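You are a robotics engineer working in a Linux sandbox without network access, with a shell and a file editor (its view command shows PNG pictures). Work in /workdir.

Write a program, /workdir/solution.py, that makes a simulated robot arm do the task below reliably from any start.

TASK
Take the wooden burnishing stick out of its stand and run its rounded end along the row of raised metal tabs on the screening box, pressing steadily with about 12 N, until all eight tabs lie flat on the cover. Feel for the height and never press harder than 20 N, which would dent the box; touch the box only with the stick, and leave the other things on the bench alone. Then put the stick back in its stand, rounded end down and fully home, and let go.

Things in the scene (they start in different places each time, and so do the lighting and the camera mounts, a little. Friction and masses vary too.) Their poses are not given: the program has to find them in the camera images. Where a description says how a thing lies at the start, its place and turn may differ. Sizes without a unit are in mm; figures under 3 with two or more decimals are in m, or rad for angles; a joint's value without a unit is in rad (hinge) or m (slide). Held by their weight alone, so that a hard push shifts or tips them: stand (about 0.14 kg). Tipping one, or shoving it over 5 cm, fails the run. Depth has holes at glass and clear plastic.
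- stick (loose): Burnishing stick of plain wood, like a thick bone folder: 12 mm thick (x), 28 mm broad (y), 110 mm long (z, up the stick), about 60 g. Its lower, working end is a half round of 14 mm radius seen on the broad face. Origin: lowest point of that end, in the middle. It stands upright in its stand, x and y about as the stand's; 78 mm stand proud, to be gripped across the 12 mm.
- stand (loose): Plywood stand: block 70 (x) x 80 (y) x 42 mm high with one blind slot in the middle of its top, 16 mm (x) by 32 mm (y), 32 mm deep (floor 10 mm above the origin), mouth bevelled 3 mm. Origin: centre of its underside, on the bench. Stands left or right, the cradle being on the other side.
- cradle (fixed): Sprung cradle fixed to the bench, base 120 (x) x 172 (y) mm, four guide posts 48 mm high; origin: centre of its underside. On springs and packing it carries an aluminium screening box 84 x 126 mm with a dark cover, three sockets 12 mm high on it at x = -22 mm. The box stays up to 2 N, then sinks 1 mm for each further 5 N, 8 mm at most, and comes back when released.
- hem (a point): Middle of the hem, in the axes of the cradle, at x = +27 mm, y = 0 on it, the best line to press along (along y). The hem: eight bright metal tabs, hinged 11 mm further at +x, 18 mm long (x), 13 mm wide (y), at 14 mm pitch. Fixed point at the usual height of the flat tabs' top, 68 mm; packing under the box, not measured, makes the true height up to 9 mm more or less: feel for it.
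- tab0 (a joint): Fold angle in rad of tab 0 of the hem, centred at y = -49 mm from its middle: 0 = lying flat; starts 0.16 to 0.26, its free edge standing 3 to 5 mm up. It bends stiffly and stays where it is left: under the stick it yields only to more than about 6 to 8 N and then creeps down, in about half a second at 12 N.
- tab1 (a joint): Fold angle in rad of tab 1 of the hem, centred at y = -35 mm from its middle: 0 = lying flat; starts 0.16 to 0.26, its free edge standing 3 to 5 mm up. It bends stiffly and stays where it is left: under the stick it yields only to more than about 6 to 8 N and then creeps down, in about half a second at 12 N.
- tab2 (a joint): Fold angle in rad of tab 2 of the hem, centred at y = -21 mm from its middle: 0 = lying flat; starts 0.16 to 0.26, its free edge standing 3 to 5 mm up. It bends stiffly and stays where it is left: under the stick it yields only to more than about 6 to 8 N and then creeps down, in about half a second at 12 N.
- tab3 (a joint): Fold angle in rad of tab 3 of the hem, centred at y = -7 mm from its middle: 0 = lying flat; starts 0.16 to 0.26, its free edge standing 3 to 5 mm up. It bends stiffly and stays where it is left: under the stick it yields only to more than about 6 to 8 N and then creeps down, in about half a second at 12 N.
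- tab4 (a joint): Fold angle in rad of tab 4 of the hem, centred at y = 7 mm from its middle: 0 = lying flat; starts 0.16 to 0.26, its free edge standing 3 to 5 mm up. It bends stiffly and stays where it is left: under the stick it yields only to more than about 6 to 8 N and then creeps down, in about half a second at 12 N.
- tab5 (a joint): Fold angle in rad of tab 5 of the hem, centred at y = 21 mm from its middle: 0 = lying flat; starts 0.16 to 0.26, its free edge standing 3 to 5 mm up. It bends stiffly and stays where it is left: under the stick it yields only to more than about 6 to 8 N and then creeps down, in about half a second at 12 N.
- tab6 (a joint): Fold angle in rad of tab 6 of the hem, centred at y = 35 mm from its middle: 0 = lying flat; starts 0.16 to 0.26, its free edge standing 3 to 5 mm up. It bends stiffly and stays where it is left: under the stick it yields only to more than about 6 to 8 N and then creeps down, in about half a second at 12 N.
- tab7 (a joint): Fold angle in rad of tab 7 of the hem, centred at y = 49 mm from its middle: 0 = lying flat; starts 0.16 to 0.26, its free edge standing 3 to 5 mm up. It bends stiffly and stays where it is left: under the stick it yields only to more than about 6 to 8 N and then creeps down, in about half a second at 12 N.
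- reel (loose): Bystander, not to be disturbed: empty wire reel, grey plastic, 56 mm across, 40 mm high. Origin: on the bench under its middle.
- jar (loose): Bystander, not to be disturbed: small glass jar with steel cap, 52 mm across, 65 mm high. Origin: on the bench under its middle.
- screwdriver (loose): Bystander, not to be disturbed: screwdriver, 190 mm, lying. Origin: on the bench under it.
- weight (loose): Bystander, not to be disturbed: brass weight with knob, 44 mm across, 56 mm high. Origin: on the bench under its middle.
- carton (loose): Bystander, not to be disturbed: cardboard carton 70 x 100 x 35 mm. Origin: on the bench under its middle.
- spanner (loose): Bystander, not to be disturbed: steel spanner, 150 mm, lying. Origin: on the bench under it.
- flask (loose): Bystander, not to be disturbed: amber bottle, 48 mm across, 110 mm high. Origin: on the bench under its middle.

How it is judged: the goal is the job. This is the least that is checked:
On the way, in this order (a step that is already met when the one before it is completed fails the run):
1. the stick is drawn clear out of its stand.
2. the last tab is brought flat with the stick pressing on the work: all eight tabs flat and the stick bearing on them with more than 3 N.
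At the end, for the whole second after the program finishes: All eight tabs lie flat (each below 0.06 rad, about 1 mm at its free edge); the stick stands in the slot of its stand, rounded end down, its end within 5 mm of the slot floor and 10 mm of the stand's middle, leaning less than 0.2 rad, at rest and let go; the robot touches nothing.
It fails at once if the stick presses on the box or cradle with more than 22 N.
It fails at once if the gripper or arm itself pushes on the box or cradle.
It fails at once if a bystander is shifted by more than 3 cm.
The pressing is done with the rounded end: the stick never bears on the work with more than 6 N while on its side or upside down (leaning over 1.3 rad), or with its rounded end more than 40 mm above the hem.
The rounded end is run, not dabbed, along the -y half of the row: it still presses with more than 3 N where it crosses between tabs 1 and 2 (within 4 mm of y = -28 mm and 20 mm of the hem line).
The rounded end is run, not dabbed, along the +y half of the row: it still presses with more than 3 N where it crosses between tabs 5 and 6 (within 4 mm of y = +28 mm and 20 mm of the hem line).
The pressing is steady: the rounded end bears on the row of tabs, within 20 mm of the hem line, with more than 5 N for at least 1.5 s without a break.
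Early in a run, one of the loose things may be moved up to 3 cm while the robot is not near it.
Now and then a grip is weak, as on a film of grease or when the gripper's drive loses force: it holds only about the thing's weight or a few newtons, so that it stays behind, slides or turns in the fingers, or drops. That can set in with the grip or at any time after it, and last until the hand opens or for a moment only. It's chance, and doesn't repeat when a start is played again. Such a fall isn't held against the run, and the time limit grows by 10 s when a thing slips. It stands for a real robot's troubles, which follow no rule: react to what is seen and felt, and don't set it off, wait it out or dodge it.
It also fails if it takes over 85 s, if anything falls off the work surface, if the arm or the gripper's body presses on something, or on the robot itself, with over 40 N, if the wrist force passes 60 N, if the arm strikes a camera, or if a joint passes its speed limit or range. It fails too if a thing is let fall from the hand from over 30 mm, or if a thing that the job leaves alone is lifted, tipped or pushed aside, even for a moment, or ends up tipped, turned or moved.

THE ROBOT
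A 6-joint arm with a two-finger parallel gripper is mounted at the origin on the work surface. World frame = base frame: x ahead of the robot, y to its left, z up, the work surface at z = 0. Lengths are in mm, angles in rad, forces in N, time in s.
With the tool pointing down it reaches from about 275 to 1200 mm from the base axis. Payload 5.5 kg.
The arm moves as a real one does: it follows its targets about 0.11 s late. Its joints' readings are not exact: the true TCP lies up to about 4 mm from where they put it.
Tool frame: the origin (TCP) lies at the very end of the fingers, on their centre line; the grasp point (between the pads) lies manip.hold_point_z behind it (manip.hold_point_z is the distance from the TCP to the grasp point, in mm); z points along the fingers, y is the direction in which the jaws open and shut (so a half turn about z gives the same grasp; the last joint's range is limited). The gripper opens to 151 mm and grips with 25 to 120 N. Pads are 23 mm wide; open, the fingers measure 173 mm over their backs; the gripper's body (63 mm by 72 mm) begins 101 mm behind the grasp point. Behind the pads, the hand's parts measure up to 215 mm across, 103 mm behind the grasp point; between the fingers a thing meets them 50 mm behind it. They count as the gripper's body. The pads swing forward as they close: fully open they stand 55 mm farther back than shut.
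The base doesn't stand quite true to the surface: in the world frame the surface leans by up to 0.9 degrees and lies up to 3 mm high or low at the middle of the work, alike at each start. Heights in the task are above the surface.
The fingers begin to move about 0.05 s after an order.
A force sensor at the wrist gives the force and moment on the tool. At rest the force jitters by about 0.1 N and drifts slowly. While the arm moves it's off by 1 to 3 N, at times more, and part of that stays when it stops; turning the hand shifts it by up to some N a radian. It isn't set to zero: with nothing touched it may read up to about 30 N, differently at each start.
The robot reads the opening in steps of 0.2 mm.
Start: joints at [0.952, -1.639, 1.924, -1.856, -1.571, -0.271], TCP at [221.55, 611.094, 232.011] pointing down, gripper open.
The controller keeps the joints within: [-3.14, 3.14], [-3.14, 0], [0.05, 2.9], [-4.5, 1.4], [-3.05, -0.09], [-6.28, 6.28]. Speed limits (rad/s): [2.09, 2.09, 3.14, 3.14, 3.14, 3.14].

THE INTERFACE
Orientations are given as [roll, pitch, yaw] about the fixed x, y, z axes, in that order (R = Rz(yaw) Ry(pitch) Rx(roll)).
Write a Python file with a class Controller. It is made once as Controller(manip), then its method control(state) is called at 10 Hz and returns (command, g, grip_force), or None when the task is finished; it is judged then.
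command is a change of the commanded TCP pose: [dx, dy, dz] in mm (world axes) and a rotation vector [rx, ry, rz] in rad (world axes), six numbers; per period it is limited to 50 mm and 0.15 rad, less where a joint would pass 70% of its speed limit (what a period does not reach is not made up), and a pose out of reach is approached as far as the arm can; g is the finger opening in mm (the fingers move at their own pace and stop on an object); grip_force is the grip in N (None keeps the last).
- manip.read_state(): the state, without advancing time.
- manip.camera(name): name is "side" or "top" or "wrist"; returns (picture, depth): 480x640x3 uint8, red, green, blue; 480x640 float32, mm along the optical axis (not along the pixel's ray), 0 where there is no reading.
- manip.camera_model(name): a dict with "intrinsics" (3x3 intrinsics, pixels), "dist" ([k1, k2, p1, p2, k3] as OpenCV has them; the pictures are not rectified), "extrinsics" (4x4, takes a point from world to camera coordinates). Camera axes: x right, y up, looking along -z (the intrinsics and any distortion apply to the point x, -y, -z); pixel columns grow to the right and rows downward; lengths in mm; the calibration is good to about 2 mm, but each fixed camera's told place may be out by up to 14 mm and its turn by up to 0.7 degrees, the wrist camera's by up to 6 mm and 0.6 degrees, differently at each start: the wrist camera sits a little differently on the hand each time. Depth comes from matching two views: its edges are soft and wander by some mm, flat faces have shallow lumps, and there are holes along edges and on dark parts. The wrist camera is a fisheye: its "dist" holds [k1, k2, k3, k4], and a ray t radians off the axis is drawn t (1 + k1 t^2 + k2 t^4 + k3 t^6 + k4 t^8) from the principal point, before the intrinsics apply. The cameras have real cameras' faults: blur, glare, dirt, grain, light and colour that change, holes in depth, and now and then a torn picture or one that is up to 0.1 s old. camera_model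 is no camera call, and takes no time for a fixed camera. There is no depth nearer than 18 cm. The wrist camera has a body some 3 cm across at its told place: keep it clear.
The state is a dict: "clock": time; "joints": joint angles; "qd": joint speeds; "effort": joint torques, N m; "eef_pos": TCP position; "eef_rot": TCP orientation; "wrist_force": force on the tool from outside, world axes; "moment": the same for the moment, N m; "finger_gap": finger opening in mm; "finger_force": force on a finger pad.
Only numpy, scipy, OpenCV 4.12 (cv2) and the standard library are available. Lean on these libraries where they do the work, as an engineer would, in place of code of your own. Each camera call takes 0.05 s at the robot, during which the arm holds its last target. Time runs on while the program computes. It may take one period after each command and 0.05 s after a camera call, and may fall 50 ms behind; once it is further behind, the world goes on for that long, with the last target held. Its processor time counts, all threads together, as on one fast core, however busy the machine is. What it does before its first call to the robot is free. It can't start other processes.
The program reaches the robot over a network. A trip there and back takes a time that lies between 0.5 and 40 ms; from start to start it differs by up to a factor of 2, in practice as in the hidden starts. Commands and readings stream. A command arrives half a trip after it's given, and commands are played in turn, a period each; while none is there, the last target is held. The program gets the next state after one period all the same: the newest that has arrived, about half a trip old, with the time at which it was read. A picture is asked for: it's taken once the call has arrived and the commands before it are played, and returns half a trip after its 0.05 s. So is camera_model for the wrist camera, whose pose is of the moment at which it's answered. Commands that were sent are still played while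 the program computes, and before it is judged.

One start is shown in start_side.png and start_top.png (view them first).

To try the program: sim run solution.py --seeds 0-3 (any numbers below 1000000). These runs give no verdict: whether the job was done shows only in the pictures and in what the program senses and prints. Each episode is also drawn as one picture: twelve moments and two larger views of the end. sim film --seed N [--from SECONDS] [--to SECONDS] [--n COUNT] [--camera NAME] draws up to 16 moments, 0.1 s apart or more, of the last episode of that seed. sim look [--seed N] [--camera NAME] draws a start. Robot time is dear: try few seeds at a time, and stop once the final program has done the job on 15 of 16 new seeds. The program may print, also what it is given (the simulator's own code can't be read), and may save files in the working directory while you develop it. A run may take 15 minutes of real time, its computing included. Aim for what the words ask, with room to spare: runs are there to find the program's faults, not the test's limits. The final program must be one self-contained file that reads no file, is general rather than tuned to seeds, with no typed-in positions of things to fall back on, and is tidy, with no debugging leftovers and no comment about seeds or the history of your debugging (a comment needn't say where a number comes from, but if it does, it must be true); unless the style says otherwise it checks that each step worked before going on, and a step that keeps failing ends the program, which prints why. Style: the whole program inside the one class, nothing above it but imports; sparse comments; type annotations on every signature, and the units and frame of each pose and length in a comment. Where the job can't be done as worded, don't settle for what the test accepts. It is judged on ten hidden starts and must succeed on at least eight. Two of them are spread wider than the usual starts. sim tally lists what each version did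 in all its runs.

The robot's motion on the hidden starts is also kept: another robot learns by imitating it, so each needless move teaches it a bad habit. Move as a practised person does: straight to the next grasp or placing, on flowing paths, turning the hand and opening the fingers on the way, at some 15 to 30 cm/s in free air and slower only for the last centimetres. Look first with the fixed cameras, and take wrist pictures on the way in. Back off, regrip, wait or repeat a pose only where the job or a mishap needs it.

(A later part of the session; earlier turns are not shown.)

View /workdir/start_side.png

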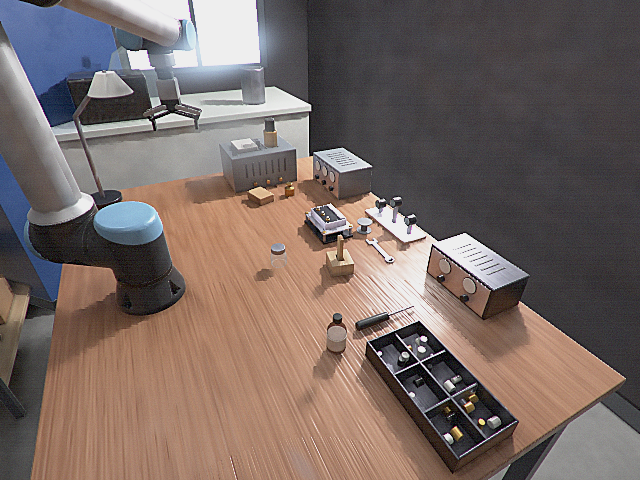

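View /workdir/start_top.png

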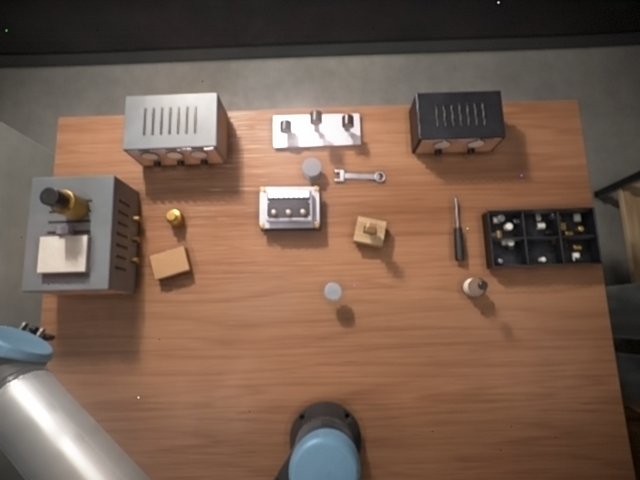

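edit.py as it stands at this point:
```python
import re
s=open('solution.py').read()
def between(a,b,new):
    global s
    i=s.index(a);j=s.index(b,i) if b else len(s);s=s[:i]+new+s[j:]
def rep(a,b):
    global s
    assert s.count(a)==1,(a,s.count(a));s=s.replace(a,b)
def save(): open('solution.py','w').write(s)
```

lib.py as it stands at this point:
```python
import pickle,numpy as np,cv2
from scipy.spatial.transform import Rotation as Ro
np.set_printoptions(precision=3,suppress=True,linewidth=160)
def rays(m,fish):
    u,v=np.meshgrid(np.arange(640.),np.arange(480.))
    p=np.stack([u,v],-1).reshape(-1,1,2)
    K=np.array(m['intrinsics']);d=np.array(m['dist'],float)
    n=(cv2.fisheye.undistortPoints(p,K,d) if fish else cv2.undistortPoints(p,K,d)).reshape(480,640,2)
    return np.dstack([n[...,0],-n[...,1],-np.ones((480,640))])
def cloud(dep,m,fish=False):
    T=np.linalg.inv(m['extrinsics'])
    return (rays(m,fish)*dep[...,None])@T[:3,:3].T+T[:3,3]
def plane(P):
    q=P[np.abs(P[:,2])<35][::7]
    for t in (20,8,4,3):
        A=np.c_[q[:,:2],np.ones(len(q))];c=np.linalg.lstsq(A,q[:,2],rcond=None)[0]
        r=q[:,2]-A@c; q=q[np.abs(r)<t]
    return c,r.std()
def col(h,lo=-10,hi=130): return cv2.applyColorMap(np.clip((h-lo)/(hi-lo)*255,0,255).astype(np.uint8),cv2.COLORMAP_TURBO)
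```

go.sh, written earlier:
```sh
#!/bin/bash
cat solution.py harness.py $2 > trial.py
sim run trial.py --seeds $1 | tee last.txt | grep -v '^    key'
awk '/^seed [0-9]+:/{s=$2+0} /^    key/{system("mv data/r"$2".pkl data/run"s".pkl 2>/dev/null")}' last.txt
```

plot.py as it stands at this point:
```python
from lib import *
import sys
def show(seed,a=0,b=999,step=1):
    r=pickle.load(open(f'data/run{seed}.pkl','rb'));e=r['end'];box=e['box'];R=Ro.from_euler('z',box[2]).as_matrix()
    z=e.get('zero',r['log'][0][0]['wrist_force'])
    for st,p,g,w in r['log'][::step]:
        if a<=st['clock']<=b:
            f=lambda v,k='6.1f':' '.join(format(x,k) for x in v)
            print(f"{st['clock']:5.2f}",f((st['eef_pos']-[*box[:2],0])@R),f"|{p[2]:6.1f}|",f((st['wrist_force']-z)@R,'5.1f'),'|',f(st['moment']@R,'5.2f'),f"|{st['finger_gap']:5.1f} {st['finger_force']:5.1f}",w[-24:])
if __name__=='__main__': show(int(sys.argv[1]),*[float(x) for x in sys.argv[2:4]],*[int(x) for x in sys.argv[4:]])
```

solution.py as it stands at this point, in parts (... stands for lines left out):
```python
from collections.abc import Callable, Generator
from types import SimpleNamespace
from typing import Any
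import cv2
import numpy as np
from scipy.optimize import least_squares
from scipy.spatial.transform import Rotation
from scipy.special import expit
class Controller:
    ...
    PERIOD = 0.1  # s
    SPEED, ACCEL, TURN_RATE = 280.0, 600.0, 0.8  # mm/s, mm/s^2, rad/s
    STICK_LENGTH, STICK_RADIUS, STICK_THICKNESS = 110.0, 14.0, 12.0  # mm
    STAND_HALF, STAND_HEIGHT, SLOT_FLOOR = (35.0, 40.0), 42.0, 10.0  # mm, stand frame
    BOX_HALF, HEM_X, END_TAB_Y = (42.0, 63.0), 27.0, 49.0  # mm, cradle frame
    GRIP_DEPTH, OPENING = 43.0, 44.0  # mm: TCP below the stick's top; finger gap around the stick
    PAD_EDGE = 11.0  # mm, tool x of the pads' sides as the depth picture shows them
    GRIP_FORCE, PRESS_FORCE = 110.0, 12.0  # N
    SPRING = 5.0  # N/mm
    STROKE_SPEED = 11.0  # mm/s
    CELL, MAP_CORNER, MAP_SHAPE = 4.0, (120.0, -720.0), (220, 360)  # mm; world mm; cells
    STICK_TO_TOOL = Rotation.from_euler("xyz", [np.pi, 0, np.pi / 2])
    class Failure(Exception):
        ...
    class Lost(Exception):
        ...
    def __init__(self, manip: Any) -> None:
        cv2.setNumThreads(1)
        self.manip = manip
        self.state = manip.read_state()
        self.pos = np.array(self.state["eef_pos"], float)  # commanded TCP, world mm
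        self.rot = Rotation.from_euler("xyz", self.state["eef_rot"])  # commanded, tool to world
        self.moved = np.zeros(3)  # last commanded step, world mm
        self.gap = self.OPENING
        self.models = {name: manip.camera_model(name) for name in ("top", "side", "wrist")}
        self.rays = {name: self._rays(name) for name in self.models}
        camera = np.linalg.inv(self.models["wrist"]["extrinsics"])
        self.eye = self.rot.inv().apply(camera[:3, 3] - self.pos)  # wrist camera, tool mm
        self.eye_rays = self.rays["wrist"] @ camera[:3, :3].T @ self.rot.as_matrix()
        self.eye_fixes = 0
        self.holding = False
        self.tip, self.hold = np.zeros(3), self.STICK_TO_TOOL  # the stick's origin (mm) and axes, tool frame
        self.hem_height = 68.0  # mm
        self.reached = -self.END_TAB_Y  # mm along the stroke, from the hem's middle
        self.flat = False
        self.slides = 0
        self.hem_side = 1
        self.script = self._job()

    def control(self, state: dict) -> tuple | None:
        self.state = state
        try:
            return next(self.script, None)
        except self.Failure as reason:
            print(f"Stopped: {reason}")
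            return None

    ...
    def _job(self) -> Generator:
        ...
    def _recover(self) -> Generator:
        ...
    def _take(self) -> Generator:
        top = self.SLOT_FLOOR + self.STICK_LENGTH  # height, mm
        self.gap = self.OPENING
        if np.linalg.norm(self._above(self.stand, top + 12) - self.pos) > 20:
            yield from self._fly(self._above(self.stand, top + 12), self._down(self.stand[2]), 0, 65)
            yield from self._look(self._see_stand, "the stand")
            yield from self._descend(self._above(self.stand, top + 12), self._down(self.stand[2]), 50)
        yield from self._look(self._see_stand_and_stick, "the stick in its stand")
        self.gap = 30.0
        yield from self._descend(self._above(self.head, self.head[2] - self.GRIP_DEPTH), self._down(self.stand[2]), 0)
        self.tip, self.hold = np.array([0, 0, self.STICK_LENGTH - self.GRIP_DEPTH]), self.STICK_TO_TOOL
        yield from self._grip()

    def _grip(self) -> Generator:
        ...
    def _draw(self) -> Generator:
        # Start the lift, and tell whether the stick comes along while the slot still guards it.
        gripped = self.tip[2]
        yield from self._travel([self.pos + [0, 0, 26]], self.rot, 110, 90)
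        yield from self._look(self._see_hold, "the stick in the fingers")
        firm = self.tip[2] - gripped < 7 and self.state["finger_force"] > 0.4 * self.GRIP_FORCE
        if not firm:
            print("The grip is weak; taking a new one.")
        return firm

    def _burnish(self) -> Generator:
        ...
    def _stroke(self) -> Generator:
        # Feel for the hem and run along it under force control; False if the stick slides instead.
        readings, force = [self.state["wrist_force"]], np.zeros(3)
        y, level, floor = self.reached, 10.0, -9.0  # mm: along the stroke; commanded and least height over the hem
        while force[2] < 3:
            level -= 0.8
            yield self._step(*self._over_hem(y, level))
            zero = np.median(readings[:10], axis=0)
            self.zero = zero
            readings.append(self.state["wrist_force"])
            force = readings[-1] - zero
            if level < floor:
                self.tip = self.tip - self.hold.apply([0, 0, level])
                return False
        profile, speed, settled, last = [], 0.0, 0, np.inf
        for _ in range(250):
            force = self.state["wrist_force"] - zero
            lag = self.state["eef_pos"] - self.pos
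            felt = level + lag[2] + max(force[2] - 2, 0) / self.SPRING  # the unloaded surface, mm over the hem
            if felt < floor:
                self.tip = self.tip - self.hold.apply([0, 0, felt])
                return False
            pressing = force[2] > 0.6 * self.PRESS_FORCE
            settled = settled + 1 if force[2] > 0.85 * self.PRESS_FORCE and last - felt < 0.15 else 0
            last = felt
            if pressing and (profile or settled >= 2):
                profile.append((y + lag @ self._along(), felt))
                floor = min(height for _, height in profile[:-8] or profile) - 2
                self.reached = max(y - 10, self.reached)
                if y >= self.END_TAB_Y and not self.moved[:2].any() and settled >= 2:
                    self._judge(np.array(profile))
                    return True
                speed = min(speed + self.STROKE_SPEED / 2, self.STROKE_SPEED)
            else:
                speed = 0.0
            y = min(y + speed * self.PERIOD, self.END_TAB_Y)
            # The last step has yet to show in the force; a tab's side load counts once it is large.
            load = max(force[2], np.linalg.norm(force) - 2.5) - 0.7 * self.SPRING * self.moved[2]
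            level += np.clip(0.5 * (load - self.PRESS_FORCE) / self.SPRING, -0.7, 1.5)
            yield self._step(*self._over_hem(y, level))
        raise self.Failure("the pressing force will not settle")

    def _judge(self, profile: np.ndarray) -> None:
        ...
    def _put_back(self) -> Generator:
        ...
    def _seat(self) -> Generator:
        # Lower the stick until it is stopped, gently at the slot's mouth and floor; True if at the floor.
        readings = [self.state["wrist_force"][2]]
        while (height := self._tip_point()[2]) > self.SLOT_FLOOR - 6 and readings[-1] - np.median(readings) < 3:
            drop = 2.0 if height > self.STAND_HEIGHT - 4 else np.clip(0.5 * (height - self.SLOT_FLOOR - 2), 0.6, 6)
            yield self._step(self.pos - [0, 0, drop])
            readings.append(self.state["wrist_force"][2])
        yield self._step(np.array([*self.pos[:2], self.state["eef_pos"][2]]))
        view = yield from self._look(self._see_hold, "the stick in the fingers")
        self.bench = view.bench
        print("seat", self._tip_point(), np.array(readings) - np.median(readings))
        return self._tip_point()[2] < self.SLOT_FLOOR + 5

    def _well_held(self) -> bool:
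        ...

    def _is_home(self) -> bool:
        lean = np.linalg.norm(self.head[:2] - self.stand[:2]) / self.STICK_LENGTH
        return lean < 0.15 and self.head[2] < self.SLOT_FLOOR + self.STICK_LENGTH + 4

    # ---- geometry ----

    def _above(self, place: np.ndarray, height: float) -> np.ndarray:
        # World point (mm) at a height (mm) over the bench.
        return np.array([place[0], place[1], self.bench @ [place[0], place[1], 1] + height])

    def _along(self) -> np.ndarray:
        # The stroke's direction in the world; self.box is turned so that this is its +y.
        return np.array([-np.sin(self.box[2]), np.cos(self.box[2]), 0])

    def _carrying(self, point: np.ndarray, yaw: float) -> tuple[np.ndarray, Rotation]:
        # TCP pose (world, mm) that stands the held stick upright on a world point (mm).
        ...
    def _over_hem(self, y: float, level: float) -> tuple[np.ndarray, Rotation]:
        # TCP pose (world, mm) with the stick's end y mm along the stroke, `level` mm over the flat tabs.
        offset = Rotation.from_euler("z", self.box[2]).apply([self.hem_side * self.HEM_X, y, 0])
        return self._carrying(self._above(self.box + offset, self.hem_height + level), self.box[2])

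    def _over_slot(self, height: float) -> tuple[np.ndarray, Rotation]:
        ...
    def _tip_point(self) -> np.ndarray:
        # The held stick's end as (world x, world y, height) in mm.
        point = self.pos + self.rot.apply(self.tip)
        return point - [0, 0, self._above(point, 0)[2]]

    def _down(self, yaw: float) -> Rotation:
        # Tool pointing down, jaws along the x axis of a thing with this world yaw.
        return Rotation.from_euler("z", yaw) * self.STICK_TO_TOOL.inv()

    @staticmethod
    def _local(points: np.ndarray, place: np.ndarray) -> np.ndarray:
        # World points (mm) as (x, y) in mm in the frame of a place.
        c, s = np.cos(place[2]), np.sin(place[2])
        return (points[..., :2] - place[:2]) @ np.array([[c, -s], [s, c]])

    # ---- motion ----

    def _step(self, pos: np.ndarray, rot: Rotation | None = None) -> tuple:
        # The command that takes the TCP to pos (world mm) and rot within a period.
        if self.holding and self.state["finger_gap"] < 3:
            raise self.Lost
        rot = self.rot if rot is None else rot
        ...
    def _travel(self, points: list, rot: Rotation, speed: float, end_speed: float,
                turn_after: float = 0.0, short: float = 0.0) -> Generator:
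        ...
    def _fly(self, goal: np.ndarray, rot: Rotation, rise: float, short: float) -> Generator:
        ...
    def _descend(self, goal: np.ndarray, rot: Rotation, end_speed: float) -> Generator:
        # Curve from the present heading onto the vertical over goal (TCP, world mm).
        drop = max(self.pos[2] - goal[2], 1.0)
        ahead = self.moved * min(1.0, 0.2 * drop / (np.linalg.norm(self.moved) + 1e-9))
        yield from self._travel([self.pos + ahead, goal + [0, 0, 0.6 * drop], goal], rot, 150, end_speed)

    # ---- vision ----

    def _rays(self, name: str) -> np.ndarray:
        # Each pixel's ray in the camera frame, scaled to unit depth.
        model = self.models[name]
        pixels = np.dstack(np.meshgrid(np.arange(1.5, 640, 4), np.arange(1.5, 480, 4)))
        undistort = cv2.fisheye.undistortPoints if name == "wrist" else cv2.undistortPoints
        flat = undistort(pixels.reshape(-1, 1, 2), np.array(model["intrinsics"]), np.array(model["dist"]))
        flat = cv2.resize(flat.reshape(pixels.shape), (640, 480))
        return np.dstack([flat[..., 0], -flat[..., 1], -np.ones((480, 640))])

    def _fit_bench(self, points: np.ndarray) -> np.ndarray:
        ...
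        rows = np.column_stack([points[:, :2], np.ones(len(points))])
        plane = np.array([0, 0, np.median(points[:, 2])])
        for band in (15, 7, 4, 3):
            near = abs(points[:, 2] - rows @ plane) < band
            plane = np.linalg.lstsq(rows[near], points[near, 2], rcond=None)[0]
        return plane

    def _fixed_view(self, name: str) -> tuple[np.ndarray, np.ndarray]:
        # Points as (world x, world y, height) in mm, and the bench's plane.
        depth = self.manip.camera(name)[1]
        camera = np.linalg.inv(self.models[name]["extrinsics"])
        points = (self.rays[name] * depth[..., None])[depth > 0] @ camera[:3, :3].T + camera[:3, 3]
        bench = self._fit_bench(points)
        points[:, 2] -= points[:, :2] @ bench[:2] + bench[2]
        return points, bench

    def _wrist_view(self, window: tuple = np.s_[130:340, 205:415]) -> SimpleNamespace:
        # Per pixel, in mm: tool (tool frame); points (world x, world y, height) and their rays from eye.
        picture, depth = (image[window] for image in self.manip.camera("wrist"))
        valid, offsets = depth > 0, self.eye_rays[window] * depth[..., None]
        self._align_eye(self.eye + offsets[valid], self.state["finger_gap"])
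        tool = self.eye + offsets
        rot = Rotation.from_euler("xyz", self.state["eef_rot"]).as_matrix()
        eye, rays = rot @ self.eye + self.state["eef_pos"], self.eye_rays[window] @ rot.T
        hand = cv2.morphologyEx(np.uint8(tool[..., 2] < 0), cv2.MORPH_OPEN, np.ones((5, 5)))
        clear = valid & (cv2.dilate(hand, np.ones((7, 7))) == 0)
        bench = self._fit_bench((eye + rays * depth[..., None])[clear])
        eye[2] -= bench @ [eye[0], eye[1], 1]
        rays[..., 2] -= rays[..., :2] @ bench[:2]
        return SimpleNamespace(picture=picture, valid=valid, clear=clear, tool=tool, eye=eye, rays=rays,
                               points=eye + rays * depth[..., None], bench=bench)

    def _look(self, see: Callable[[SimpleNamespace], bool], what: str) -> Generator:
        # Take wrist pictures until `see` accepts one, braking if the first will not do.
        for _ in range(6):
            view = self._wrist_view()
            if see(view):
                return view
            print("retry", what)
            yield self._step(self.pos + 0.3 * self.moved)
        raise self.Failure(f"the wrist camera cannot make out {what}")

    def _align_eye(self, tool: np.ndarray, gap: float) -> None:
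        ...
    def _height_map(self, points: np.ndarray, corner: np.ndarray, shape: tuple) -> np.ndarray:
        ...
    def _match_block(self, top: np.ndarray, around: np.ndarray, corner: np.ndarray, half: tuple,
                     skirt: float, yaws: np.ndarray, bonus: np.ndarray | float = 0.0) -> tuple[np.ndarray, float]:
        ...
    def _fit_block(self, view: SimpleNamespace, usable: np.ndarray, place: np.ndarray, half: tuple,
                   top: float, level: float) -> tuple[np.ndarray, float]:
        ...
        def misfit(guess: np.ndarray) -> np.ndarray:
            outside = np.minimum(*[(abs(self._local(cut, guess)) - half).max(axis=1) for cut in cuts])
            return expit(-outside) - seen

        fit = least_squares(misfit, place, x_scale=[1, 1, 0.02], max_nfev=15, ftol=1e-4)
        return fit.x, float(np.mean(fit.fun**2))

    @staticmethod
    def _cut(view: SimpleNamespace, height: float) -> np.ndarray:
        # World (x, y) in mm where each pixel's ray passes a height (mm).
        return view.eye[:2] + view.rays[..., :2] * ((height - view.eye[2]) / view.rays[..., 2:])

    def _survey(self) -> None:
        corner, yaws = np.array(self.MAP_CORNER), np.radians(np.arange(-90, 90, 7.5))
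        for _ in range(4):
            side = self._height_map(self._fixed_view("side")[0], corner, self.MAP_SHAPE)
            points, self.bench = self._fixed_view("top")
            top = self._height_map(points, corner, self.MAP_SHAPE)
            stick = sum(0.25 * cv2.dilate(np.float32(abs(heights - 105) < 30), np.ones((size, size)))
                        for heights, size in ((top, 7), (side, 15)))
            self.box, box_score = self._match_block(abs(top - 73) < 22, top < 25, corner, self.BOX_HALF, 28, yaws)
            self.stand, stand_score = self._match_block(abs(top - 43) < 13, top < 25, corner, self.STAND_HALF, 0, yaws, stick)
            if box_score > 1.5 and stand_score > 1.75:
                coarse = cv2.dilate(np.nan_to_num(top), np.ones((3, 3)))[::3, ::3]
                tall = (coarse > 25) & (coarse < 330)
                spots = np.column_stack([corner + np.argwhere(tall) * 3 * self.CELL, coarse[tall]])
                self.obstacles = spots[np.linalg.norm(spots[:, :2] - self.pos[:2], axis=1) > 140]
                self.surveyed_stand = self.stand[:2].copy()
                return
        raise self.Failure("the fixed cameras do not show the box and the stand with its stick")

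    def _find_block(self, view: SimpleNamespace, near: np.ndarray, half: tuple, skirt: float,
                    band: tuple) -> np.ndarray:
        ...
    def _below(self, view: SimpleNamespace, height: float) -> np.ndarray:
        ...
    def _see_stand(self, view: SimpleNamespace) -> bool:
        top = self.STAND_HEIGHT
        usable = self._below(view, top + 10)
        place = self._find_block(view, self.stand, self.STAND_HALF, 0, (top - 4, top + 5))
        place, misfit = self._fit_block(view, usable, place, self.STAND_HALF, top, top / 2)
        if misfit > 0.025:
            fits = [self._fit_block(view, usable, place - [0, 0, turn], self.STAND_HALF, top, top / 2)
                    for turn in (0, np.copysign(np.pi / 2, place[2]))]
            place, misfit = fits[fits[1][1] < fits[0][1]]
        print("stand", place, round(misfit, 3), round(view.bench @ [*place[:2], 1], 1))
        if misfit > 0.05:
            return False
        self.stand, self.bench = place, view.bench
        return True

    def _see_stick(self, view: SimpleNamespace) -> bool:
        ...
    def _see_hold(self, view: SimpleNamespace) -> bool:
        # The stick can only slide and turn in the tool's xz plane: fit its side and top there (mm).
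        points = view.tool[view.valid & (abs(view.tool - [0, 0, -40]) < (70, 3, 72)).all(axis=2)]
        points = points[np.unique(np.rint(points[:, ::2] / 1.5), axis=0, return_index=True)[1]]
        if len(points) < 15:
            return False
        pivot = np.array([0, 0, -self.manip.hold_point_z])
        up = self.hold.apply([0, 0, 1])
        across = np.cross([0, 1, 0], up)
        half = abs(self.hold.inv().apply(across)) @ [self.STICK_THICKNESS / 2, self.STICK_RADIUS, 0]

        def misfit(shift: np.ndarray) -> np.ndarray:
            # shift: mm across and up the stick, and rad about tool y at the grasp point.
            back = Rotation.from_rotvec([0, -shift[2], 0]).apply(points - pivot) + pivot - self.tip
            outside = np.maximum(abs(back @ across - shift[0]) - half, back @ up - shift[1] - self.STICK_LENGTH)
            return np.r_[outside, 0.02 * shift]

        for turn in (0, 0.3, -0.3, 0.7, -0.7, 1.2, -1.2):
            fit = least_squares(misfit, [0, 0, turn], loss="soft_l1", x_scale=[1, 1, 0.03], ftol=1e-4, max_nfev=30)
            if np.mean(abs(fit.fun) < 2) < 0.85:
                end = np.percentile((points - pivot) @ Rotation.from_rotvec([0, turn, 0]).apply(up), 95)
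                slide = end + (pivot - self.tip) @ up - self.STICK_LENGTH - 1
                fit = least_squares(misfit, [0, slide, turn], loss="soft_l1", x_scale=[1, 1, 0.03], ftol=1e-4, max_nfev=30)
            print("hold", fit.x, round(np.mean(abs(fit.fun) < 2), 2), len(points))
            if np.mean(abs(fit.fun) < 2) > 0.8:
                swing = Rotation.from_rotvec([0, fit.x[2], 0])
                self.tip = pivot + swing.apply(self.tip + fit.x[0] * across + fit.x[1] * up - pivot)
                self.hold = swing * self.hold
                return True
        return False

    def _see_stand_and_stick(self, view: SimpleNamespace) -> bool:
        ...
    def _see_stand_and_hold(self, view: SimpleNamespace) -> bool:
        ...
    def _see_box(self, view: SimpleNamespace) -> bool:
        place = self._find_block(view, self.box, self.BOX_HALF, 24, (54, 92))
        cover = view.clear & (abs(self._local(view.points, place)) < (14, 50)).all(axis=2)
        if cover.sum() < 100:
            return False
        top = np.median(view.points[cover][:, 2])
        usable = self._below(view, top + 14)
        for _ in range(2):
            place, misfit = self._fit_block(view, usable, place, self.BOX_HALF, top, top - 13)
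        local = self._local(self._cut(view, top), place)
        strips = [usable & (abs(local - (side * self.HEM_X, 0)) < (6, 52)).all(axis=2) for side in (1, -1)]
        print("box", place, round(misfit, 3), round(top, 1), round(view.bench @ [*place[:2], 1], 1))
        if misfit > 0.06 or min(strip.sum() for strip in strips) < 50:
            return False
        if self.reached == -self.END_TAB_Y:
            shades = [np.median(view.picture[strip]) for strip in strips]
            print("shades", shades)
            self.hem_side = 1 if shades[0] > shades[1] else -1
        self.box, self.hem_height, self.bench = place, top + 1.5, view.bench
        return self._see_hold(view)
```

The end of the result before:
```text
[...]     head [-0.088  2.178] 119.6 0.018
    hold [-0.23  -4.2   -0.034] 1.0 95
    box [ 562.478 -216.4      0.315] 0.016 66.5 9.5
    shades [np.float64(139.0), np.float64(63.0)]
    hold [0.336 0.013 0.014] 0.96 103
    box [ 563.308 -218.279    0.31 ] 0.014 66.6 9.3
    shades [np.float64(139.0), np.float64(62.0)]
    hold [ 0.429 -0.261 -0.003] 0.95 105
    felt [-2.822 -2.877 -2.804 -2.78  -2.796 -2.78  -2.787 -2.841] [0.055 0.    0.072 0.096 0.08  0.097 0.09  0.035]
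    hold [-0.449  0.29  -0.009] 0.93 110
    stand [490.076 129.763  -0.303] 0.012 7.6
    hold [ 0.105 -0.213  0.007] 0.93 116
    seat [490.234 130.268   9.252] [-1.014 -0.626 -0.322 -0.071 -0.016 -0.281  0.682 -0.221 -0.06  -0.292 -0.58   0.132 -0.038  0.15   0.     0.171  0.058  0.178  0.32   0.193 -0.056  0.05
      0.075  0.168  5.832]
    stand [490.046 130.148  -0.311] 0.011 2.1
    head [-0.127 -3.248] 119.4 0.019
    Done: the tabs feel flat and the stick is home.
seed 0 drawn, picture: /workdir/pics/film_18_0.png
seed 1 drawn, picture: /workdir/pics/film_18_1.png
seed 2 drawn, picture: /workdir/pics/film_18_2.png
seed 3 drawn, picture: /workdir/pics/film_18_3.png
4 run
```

```bash
cd /workdir; cat > e2.py <<'E'
from edit import *
rep('''        rot = Rotation.from_euler("xyz", self.state["eef_rot"]).as_matrix()
        eye, rays = rot @ self.eye + self.state["eef_pos"], self.eye_rays[window] @ rot.T
''','''        states = self.state, self.manip.read_state()
        span = max(states[1]["clock"] - states[0]["clock"], 0.05)
        weights = np.array([0.045, span - 0.045]) / span  # the picture is taken as the call begins
        rot = Rotation.from_euler("xyz", [state["eef_rot"] for state in states]).mean(weights).as_matrix()
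        track = np.array([state["eef_pos"] for state in states])
        eye, rays = rot @ self.eye + weights @ track, self.eye_rays[window] @ rot.T
''')
rep("bench=bench)","bench=bench,\n                               sinking=(track[0, 2] - track[1, 2]) / span)")
rep("    def _look(",'''    @staticmethod
    def _ground(view: SimpleNamespace, place: np.ndarray, known: float | None) -> float:
        # World z (mm) of the bench at a place. A picture may be 0.1 s old, so a moving one only bounds it.
        seen = view.bench @ [place[0], place[1], 1]
        return seen if known is None else float(np.median([seen, seen + 0.1 * view.sinking, known]))

    def _look(''')
between("    def _above(","    def _along",'''    def _over_stand(self, spot: np.ndarray, height: float) -> np.ndarray:
        # World point (mm) over spot (world x, y) at a height (mm) above the bench at the stand.
        return np.array([spot[0], spot[1], self._bench_z("stand") + height])

    def _bench_z(self, thing: str) -> float:
        # World z (mm) of the bench under "stand" or "box"; nominally 0 until the wrist camera has seen it.
        return self.grounds.get(thing, 0.0)

''')
rep("self._above(self.box + offset, self.hem_height + level)",'offset + [*self.box[:2], self._bench_z("box") + self.hem_height + level]')
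rep('''        point = self.pos + self.rot.apply(self.tip)
        return point - [0, 0, self._above(point, 0)[2]]''','''        return self.pos + self.rot.apply(self.tip) - [0, 0, self._bench_z("stand")]''')
import edit
edit.s=edit.s.replace("self._above(","self._over_stand(")
rep("        self.hem_side = 1\n","        self.hem_side = 1\n        self.grounds: dict[str, float] = {}\n        self.forces: list[np.ndarray] = []  # all wrist readings, world N\n")
rep("        self.state = state\n","        self.state = state\n        self.forces.append(state[\"wrist_force\"])\n")
rep("self.stand, self.bench = place, view.bench",'self.stand, self.grounds["stand"] = place, self._ground(view, place, self.grounds.get("stand"))')
rep("self.box, self.hem_height, self.bench = place, top + 1.5, view.bench",'self.box, self.hem_height = place, top + 2\n        self.grounds["box"] = self._ground(view, place, self.grounds.get("box"))')
rep("        self.bench = view.bench\n",'        self.grounds["stand"] = self._ground(view, self.stand, None)\n')
rep('points, self.bench = self._fixed_view("top")\n            top = self._height_map(points,','top = self._height_map(self._fixed_view("top"),')
rep('("side")[0]','("side")')
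rep("        return points, bench\n","        return points\n")
rep("(self, name: str) -> tuple[np.ndarray, np.ndarray]:","(self, name: str) -> np.ndarray:")
rep("in mm, and the bench's plane.","in mm.")
rep('''        gripped = self.tip[2]
''','''        gripped = self.tip[2]
        self.grounds["stand"] = self._ground(self._wrist_view(), self.stand, None)
''')
rep('readings, force = [self.state["wrist_force"]], np.zeros(3)','start, force = len(self.forces) - 3, np.zeros(3)')
rep('''np.median(readings[:10], axis=0)
            self.zero = zero
            readings.append(self.state["wrist_force"])
            force = readings[-1] - zero''','''np.median(self.forces[start:start + 11], axis=0)
            self.zero = zero
            force = self.forces[-1] - zero''')
rep('''view.tool[view.valid & (abs(view.tool - [0, 0, -40]) < (70, 3, 72)).all(axis=2)]''','''view.tool[view.valid & (abs(view.tool[..., :2]) < (70, 3)).all(axis=2) & (view.tool[..., 2] < reach)]''')
rep('''and top there (mm).
''','''and top there (mm).
        reach = np.where(view.points[..., 2] > 92, 45, 28)
''')
rep('''                swing = Rotation.from_rotvec([0, fit.x[2], 0])
                self.tip = pivot + swing.apply(self.tip + fit.x[0] * across + fit.x[1] * up - pivot)
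''','''                shift = fit.x / 2 if (abs(fit.x) < (1.5, 1.0, 0.03)).all() else fit.x  # average out mere noise
                swing = Rotation.from_rotvec([0, shift[2], 0])
                self.tip = pivot + swing.apply(self.tip + shift[0] * across + shift[1] * up - pivot)
''')
save()
E
python3 e2.py; ./go.sh 4-15 | grep -v -e shades -e drawn | cut -c1-170
cat > tr.py <<'E'
from lib import *
import sys
rows=[]
for seed in sys.argv[1:]:
    r=pickle.load(open(f'data/run{seed}.pkl','rb'));L=r['log'];t=np.array([l[0]['clock'] for l in L]);P=np.array([l[0]['eef_pos'] for l in L]);F=np.array([l[0]['wrist_force'] for l in L])
    F=F-r['end'].get('zero',F[0]);c=np.full((330,1900,3),255,np.uint8);k=1200/max(t[-1],30)
    def pl(x,y,co): cv2.polylines(c,[np.int32(np.c_[x,320-y])],False,co,1,16)
    for y in(0,120,200):pl(np.array([0,1200]),np.array([y,y]),(200,200,200))
    pl(t[1:]*k,np.linalg.norm(np.diff(P,axis=0),axis=1)/np.diff(t),(255,0,0));pl(t*k,F[:,2]*10,(0,0,255));pl(t*k,np.hypot(*F[:,:2].T)*10,(0,150,0));pl(t*k,np.array([l[0]['finger_force'] for l in L])*2.5,(0,0,0))
    pl(1480+P[:,1]*.68,P[:,2]*.68,(0,0,0));rows.append(c)
cv2.imwrite('a.png',np.vstack(rows))
E
python3 tr.py 4 5 6 7
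```

View /workdir/a.png

```text
seed 4: ran (28.16 s, 0.35 s of it while the program computed)
  peaks (forces smoothed over 0.04 s; joint_speed as a share of its limit): {'wrist_N': 14.62, 'joint_speed': 0.29}
  printed:
    stand [ 648.689 -203.582   -0.282] 0.01 -2.1
    stand [ 647.839 -201.647   -0.292] 0.011 -1.3
    head [1.002 1.62 ] 119.3 0.013
    hold [ 0.028 -1.147 -0.021] 0.92 103
    box [475.007 257.816  -0.107] 0.016 70.2 -5.3
    hold [ 0.107 -0.174  0.002] 0.91 121
    box [475.811 257.307  -0.106] 0.012 70.3 -4.7
    hold [0.032 0.201 0.005] 0.95 112
    felt [ 0.715  0.521  0.403  0.235  0.138 -0.025 -0.211 -0.38 ] [0.115 0.061 0.083 0.055 0.098 0.075 0.03  0.   ]
    hold [-0.025 -0.209  0.006] 0.95 102
    stand [ 647.823 -202.247   -0.298] 0.011 -1.4
    hold [0.131 0.028 0.023] 0.94 104
    seat [ 648.089 -201.379    9.147] [-1.006 -0.089 -0.215  0.454  0.08   0.176  0.878 -0.324 -0.258 -0.713 -0.29  -0.321  0.031 -0.065  0.015  0.044  0.207 -0.015  0.20
    stand [ 647.719 -201.47    -0.306] 0.012 -0.9
    head [ 0.74  -1.056] 119.6 0.014
    Done: the tabs feel flat and the stick is home.
seed 5: ran (26.7 s, 0.45 s of it while the program computed)
  peaks (forces smoothed over 0.04 s; joint_speed as a share of its limit): {'wrist_N': 12.8, 'joint_speed': 0.28}
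  printed:
    stand [458.893 285.327  -0.419] 0.011 -7.0
    stand [458.438 285.484  -0.424] 0.011 -6.2
    head [0.202 1.852] 120.6 0.011
    hold [ 0.199 -0.362 -0.003] 0.96 94
    box [ 594.942 -202.843    0.156] 0.014 74.3 -4.2
    hold [ 0.067 -0.513 -0.024] 0.92 103
    box [ 595.156 -203.057    0.159] 0.019 74.4 -3.4
    hold [ 0.169 -0.175  0.007] 0.93 107
    felt [1.198 0.997 0.895 0.814 0.644 0.57  0.379 0.278] [0.061 0.    0.039 0.098 0.068 0.133 0.082 0.122]
    hold [ 0.167  0.106 -0.01 ] 0.98 100
    stand [458.627 285.142  -0.397] 0.011 -6.5
    hold [ 0.195  0.006 -0.004] 0.93 93
    seat [458.518 284.882  10.671] [-0.865 -0.656  0.188  0.125  0.016 -0.307  0.726  0.252  0.411 -0.018 -0.417 -0.576 -0.114  0.     0.189 -0.026  3.169]
    stand [458.529 285.399  -0.411] 0.011 -6.1
    head [ 0.102 -3.706] 120.7 0.014
    Done: the tabs feel flat and the stick is home.
seed 6: ran (27.86 s, 0.48 s of it while the program computed)
  peaks (forces smoothed over 0.04 s; joint_speed as a share of its limit): {'wrist_N': 13.94, 'joint_speed': 0.28}
  printed:
    stand [ 658.566 -179.548   -0.143] 0.009 0.5
    stand [ 652.708 -168.88    -0.152] 0.011 -5.3
    head [0.58  1.696] 119.9 0.011
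    hold [ 0.25   4.416 -0.021] 0.91 105
    box [599.495 215.941   0.364] 0.014 74.1 1.6
    hold [-0.103  0.015  0.003] 0.94 130
    box [599.444 215.346   0.362] 0.016 74.1 2.3
    hold [-0.181 -0.181  0.005] 0.98 120
    felt [1.007 0.791 0.722 0.631 0.493 0.44  0.314 0.205] [0.111 0.    0.036 0.05  0.017 0.069 0.048 0.044]
    hold [-0.137  0.27  -0.003] 0.96 123
    stand [ 652.451 -168.86    -0.156] 0.013 5.6
    hold [ 0.101 -0.06   0.015] 0.94 106
    seat [ 652.536 -168.316    9.684] [-0.737 -0.111 -0.273 -0.086 -0.18  -0.115  0.926  0.064  0.691 -0.847 -0.21   0.     0.047 -0.006  0.222  0.202  0.319  0.31   7.88
    stand [ 652.817 -168.259   -0.159] 0.009 6.3
    head [ 0.206 -3.784] 119.8 0.016
    Done: the tabs feel flat and the stick is home.
seed 7: ran (27.1 s, 0.42 s of it while the program computed)
  peaks (forces smoothed over 0.04 s; joint_speed as a share of its limit): {'wrist_N': 14.2, 'joint_speed': 0.3}
  printed:
    stand [564.271 276.914   0.281] 0.01 2.9
    stand [563.055 276.532   0.278] 0.014 1.8
    head [0.843 2.72 ] 119.1 0.016
    hold [ 0.545 -1.792 -0.023] 0.92 104
    box [ 555.248 -238.986   -0.488] 0.017 63.9 6.2
    hold [ 0.289 -0.144  0.002] 0.94 118
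    box [ 555.245 -239.005   -0.494] 0.016 63.7 5.7
    hold [-0.37  -0.04  -0.008] 0.92 115
    felt [ 0.34   0.128 -0.02  -0.215 -0.389 -0.543 -0.713 -0.963] [0.077 0.041 0.068 0.048 0.049 0.07  0.075 0.   ]
    hold [0.312 0.157 0.005] 0.92 114
    stand [563.264 276.303   0.298] 0.012 1.8
    hold [0.075 0.105 0.008] 0.92 104
    seat [563.171 276.605   8.945] [-1.343 -0.544  0.256  0.212  0.341  0.089  0.43   0.297 -0.329  0.075 -0.482 -0.531 -0.193 -0.315 -0.054 -0.011  0.331  0.011 -0.13   
    stand [563.072 276.796   0.275] 0.011 2.7
    head [ 1.761 -3.191] 119.1 0.012
    Done: the tabs feel flat and the stick is home.
seed 8: ran (28.2 s, 0.4 s of it while the program computed)
  peaks (forces smoothed over 0.04 s; joint_speed as a share of its limit): {'wrist_N': 13.41, 'joint_speed': 0.31}
  printed:
    stand [ 566.059 -225.732   -0.117] 0.011 5.8
    stand [ 566.022 -224.846   -0.126] 0.014 5.7
    head [0.141 0.421] 119.0 0.017
    hold [-0.138 -0.984 -0.001] 0.91 114
    box [540.056 211.429   0.439] 0.02 59.5 2.2
    hold [-0.04  -0.653 -0.008] 0.92 128
    box [539.977 211.575   0.436] 0.018 59.4 2.4
    hold [-0.076 -0.259 -0.007] 0.96 108
    felt [-0.199 -0.338 -0.403 -0.462 -0.531 -0.666 -0.767 -0.908] [0.034 0.    0.04  0.086 0.122 0.092 0.095 0.059]
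    hold [-0.184 -0.044 -0.002] 0.97 119
    stand [ 565.962 -225.847   -0.121] 0.011 5.7
    hold [-0.372  0.087 -0.005] 0.96 109
    seat [ 565.957 -225.888    9.206] [-1.146 -0.693 -0.007  0.013 -0.007  0.083  0.751  0.105 -0.341 -1.1   -0.196 -0.015  0.139 -0.09   0.074  0.03   0.007 -0.148  1.99
    stand [ 565.839 -225.044   -0.142] 0.012 5.8
    head [ 0.726 -2.444] 119.2 0.016
    Done: the tabs feel flat and the stick is home.
seed 9: ran (25.17 s, 0.39 s of it while the program computed)
  peaks (forces smoothed over 0.04 s; joint_speed as a share of its limit): {'wrist_N': 12.56, 'joint_speed': 0.3}
  printed:
    stand [602.759  83.289   0.367] 0.012 3.0
    stand [602.056  84.186   0.386] 0.014 2.6
    head [0.43 0.31] 119.2 0.013
    hold [ 0.591 -1.055  0.021] 0.92 100
    box [630.187 -87.82    0.575] 0.015 70.9 4.6
    hold [ 0.024  0.07  -0.003] 0.96 115
    box [630.333 -87.989   0.575] 0.014 70.9 4.1
    hold [ 0.196  0.047 -0.011] 0.89 118
    felt [-0.64  -0.756 -0.801 -0.892 -0.947 -1.04  -1.108 -1.213] [0.082 0.037 0.061 0.041 0.056 0.033 0.035 0.   ]
    hold [-0.006 -0.078 -0.007] 0.89 121
    stand [601.952  84.248   0.388] 0.014 3.2
    hold [-0.058  0.077 -0.004] 0.92 97
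    seat [602.008  84.111   9.142] [-1.405 -0.581 -0.348 -0.052 -0.217  0.015  1.201  0.22  -0.282 -0.23   0.169 -0.112  0.18   0.107  0.22  -0.094  0.13  -0.015  0.048  
    stand [601.854  84.44    0.38 ] 0.013 3.4
    head [1.03  7.365] 119.0 0.02
    Done: the tabs feel flat and the stick is home.
seed 10: ran (27.9 s, 0.45 s of it while the program computed)
  peaks (forces smoothed over 0.04 s; joint_speed as a share of its limit): {'wrist_N': 15.01, 'joint_speed': 0.4}
  printed:
    stand [ 455.066 -256.07     0.302] 0.011 1.8
    stand [ 455.395 -255.575    0.307] 0.011 1.8
    head [1.122 0.399] 119.6 0.015
    hold [ 0.445 -1.025 -0.011] 0.97 94
    box [603.277 121.769  -0.53 ] 0.017 69.7 -2.1
    hold [-0.151 -3.696  0.014] 0.92 116
    box [604.118 121.807  -0.521] 0.014 69.6 -1.7
    hold [ 0.042 -0.054  0.008] 0.97 112
    felt [ 0.65   0.271  0.131 -0.082 -0.149 -0.396 -0.521 -0.717] [0.207 0.003 0.038 0.    0.108 0.036 0.086 0.065]
    hold [-0.056 -0.098 -0.01 ] 0.95 111
    stand [ 455.048 -256.059    0.309] 0.013 1.7
    hold [-0.219  0.118  0.005] 0.98 92
    seat [ 454.951 -255.756    9.335] [-0.718 -0.767 -0.241  0.107 -0.079 -0.002  0.707  0.88   0.107 -0.175 -0.166  0.014  0.33   0.237 -0.079  0.002 -0.193 -0.326  2.42
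    stand [ 455.479 -255.795    0.307] 0.012 2.0
    head [-0.134 -5.228] 119.1 0.013
    Done: the tabs feel flat and the stick is home.
seed 11: ran (26.06 s, 0.38 s of it while the program computed)
  peaks (forces smoothed over 0.04 s; joint_speed as a share of its limit): {'wrist_N': 15.19, 'joint_speed': 0.29}
  printed:
    stand [ 639.781 -140.241   -0.314] 0.015 2.5
    stand [ 639.97  -139.635   -0.346] 0.012 1.3
    head [-0.146  2.468] 119.2 0.02
    hold [ 1.367 -1.81  -0.015] 0.92 109
    box [541.153 109.925  -0.667] 0.017 60.9 -0.9
    hold [-0.409 -0.112  0.006] 0.96 109
    box [541.265 110.013  -0.662] 0.021 60.8 -0.4
    hold [-0.028  0.009  0.003] 0.95 122
    felt [ 1.125  0.859  0.702  0.543  0.38   0.207  0.015 -0.163] [0.091 0.    0.018 0.033 0.045 0.047 0.031 0.028]
    hold [ 0.057 -0.11   0.001] 0.94 120
    stand [ 640.104 -139.727   -0.332] 0.015 2.2
    hold [-0.008 -0.056 -0.004] 0.92 101
    seat [ 640.05  -139.884    8.962] [-1.043 -0.539 -0.247  0.158 -0.01   0.086  0.137  0.191 -0.475 -0.451 -0.566  0.009 -0.19   0.282  0.171  0.086 -0.047 -0.009  0.08
    stand [ 639.637 -139.107   -0.342] 0.01 2.5
    head [ 1.446 -2.388] 119.1 0.017
    Done: the tabs feel flat and the stick is home.
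seed 12: ran (26.6 s, 0.4 s of it while the program computed)
  peaks (forces smoothed over 0.04 s; joint_speed as a share of its limit): {'wrist_N': 13.28, 'joint_speed': 0.26}
  printed:
    stand [538.022 205.62   -0.358] 0.009 3.0
    stand [538.335 205.914  -0.361] 0.011 -1.2
    head [0.473 1.229] 119.8 0.013
    hold [-0.736 -1.057 -0.003] 0.98 105
    box [ 482.738 -250.175   -0.076] 0.019 61.0 6.7
    hold [0.134 0.187 0.005] 0.96 103
    box [ 483.257 -250.049   -0.081] 0.019 60.9 7.2
    hold [ 0.107  0.078 -0.005] 0.97 115
    felt [ 0.128 -0.002 -0.16  -0.25  -0.445 -0.548 -0.687 -0.847] [0.013 0.023 0.005 0.055 0.    0.037 0.038 0.018]
    hold [ 0.406 -0.354 -0.003] 0.94 121
    stand [538.581 205.844  -0.341] 0.014 2.1
    hold [-0.006  0.177 -0.006] 0.9 112
    seat [538.502 205.621   9.343] [-1.038 -0.999 -0.203 -0.072  0.037 -0.072  1.081  0.384  0.637  0.054 -0.387  0.142 -0.143  0.008 -0.188 -0.096 -0.008  0.068  2.485  
    stand [538.344 206.053  -0.364] 0.012 3.9
    head [ 0.471 -1.253] 119.8 0.018
    Done: the tabs feel flat and the stick is home.
seed 13: ran (26.97 s, 0.39 s of it while the program computed)
  peaks (forces smoothed over 0.04 s; joint_speed as a share of its limit): {'wrist_N': 13.27, 'joint_speed': 0.48}
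  printed:
    stand [526.956 187.778  -0.454] 0.01 -1.2
    stand [524.425 192.392  -0.457] 0.012 2.3
    head [0.058 1.449] 120.0 0.012
    hold [ 1.369 -1.495  0.   ] 0.96 104
    box [ 434.263 -110.937   -0.28 ] 0.015 64.3 4.2
    hold [-0.029  0.293  0.001] 0.99 112
    box [ 433.143 -111.745   -0.292] 0.016 64.3 -4.1
    hold [-0.018 -0.165  0.006] 0.97 118
    felt [ 1.017  0.88   0.685  0.574  0.419  0.246  0.077 -0.074] [0.11  0.113 0.059 0.088 0.073 0.04  0.011 0.   ]
    hold [ 0.034 -0.068  0.007] 0.95 122
    stand [524.814 192.623  -0.449] 0.01 1.9
    hold [-0.018  0.201 -0.007] 1.0 103
    seat [524.692 192.369   9.683] [-1.564 -0.364  0.161  0.29   0.     0.431  0.69  -0.423 -0.248 -0.219 -0.536 -0.145  0.186  0.067 -0.219  0.079 -0.065  0.065  6.116]
    stand [524.146 192.419  -0.462] 0.011 2.1
    head [0.391 7.378] 119.7 0.017
    Done: the tabs feel flat and the stick is home.
seed 14: ran (25.23 s, 0.33 s of it while the program computed)
  peaks (forces smoothed over 0.04 s; joint_speed as a share of its limit): {'wrist_N': 13.26, 'joint_speed': 0.32}
  printed:
    stand [467.042  80.015   0.186] 0.01 2.6
    stand [466.533  80.36    0.185] 0.015 2.6
    head [1.474 1.809] 119.6 0.015
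    hold [ 1.183 -1.137 -0.006] 0.96 109
    box [628.075 -89.553   0.217] 0.016 69.4 2.2
    hold [ 0.013  0.109 -0.011] 0.96 110
    box [628.188 -88.973   0.23 ] 0.013 69.5 3.5
    hold [ 0.073 -0.042 -0.003] 0.96 114
    felt [-0.437 -0.612 -0.743 -0.814 -0.944 -1.112 -1.207 -1.424] [0.035 0.    0.009 0.079 0.088 0.061 0.105 0.028]
    hold [-0.093  0.249 -0.004] 0.97 126
    stand [466.207  80.154   0.184] 0.013 1.7
    hold [ 0.206  0.104 -0.007] 0.88 100
    seat [466.284  79.737   9.497] [-1.561 -0.589 -0.23  -0.083 -0.159  0.     0.32   0.139  0.826 -0.275 -0.261 -0.619 -0.158  0.22   0.443  0.229  0.017  0.374  5.678]
    stand [466.209  79.915   0.191] 0.012 3.4
    head [ 0.578 -5.613] 119.3 0.016
    Done: the tabs feel flat and the stick is home.
seed 15: ran (26.68 s, 0.38 s of it while the program computed)
  peaks (forces smoothed over 0.04 s; joint_speed as a share of its limit): {'wrist_N': 15.29, 'joint_speed': 0.28}
  printed:
    stand [ 640.91  -178.004   -0.123] 0.013 5.7
    stand [ 641.387 -177.266   -0.142] 0.011 5.9
    head [1.264 2.154] 119.8 0.016
    hold [-0.488 -0.959 -0.045] 0.98 94
    box [491.685 123.675  -0.56 ] 0.014 73.3 3.1
    hold [ 0.377 -0.076  0.012] 0.94 101
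    box [491.967 123.908  -0.57 ] 0.014 73.3 3.6
    hold [-0.187  0.11   0.009] 0.96 119
    felt [1.788 1.144 0.905 0.798 0.65  0.434 0.309 0.07 ] [0.462 0.029 0.    0.103 0.165 0.158 0.244 0.214]
    hold [-0.14  -0.094 -0.008] 0.95 118
    stand [ 641.341 -178.093   -0.129] 0.017 0.0
    hold [-0.079  0.045  0.007] 0.96 94
    seat [ 641.386 -177.751    9.734] [-0.311 -0.233 -0.104 -0.096  0.416  0.256  0.953  0.633 -0.167 -0.716 -0.772 -0.266  0.138  0.009  0.011 -0.047  0.252  0.     6.05
    stand [ 641.176 -177.514   -0.14 ] 0.012 5.6
    head [-0.151 -3.471] 119.8 0.015
    Done: the tabs feel flat and the stick is home.
12 run
```

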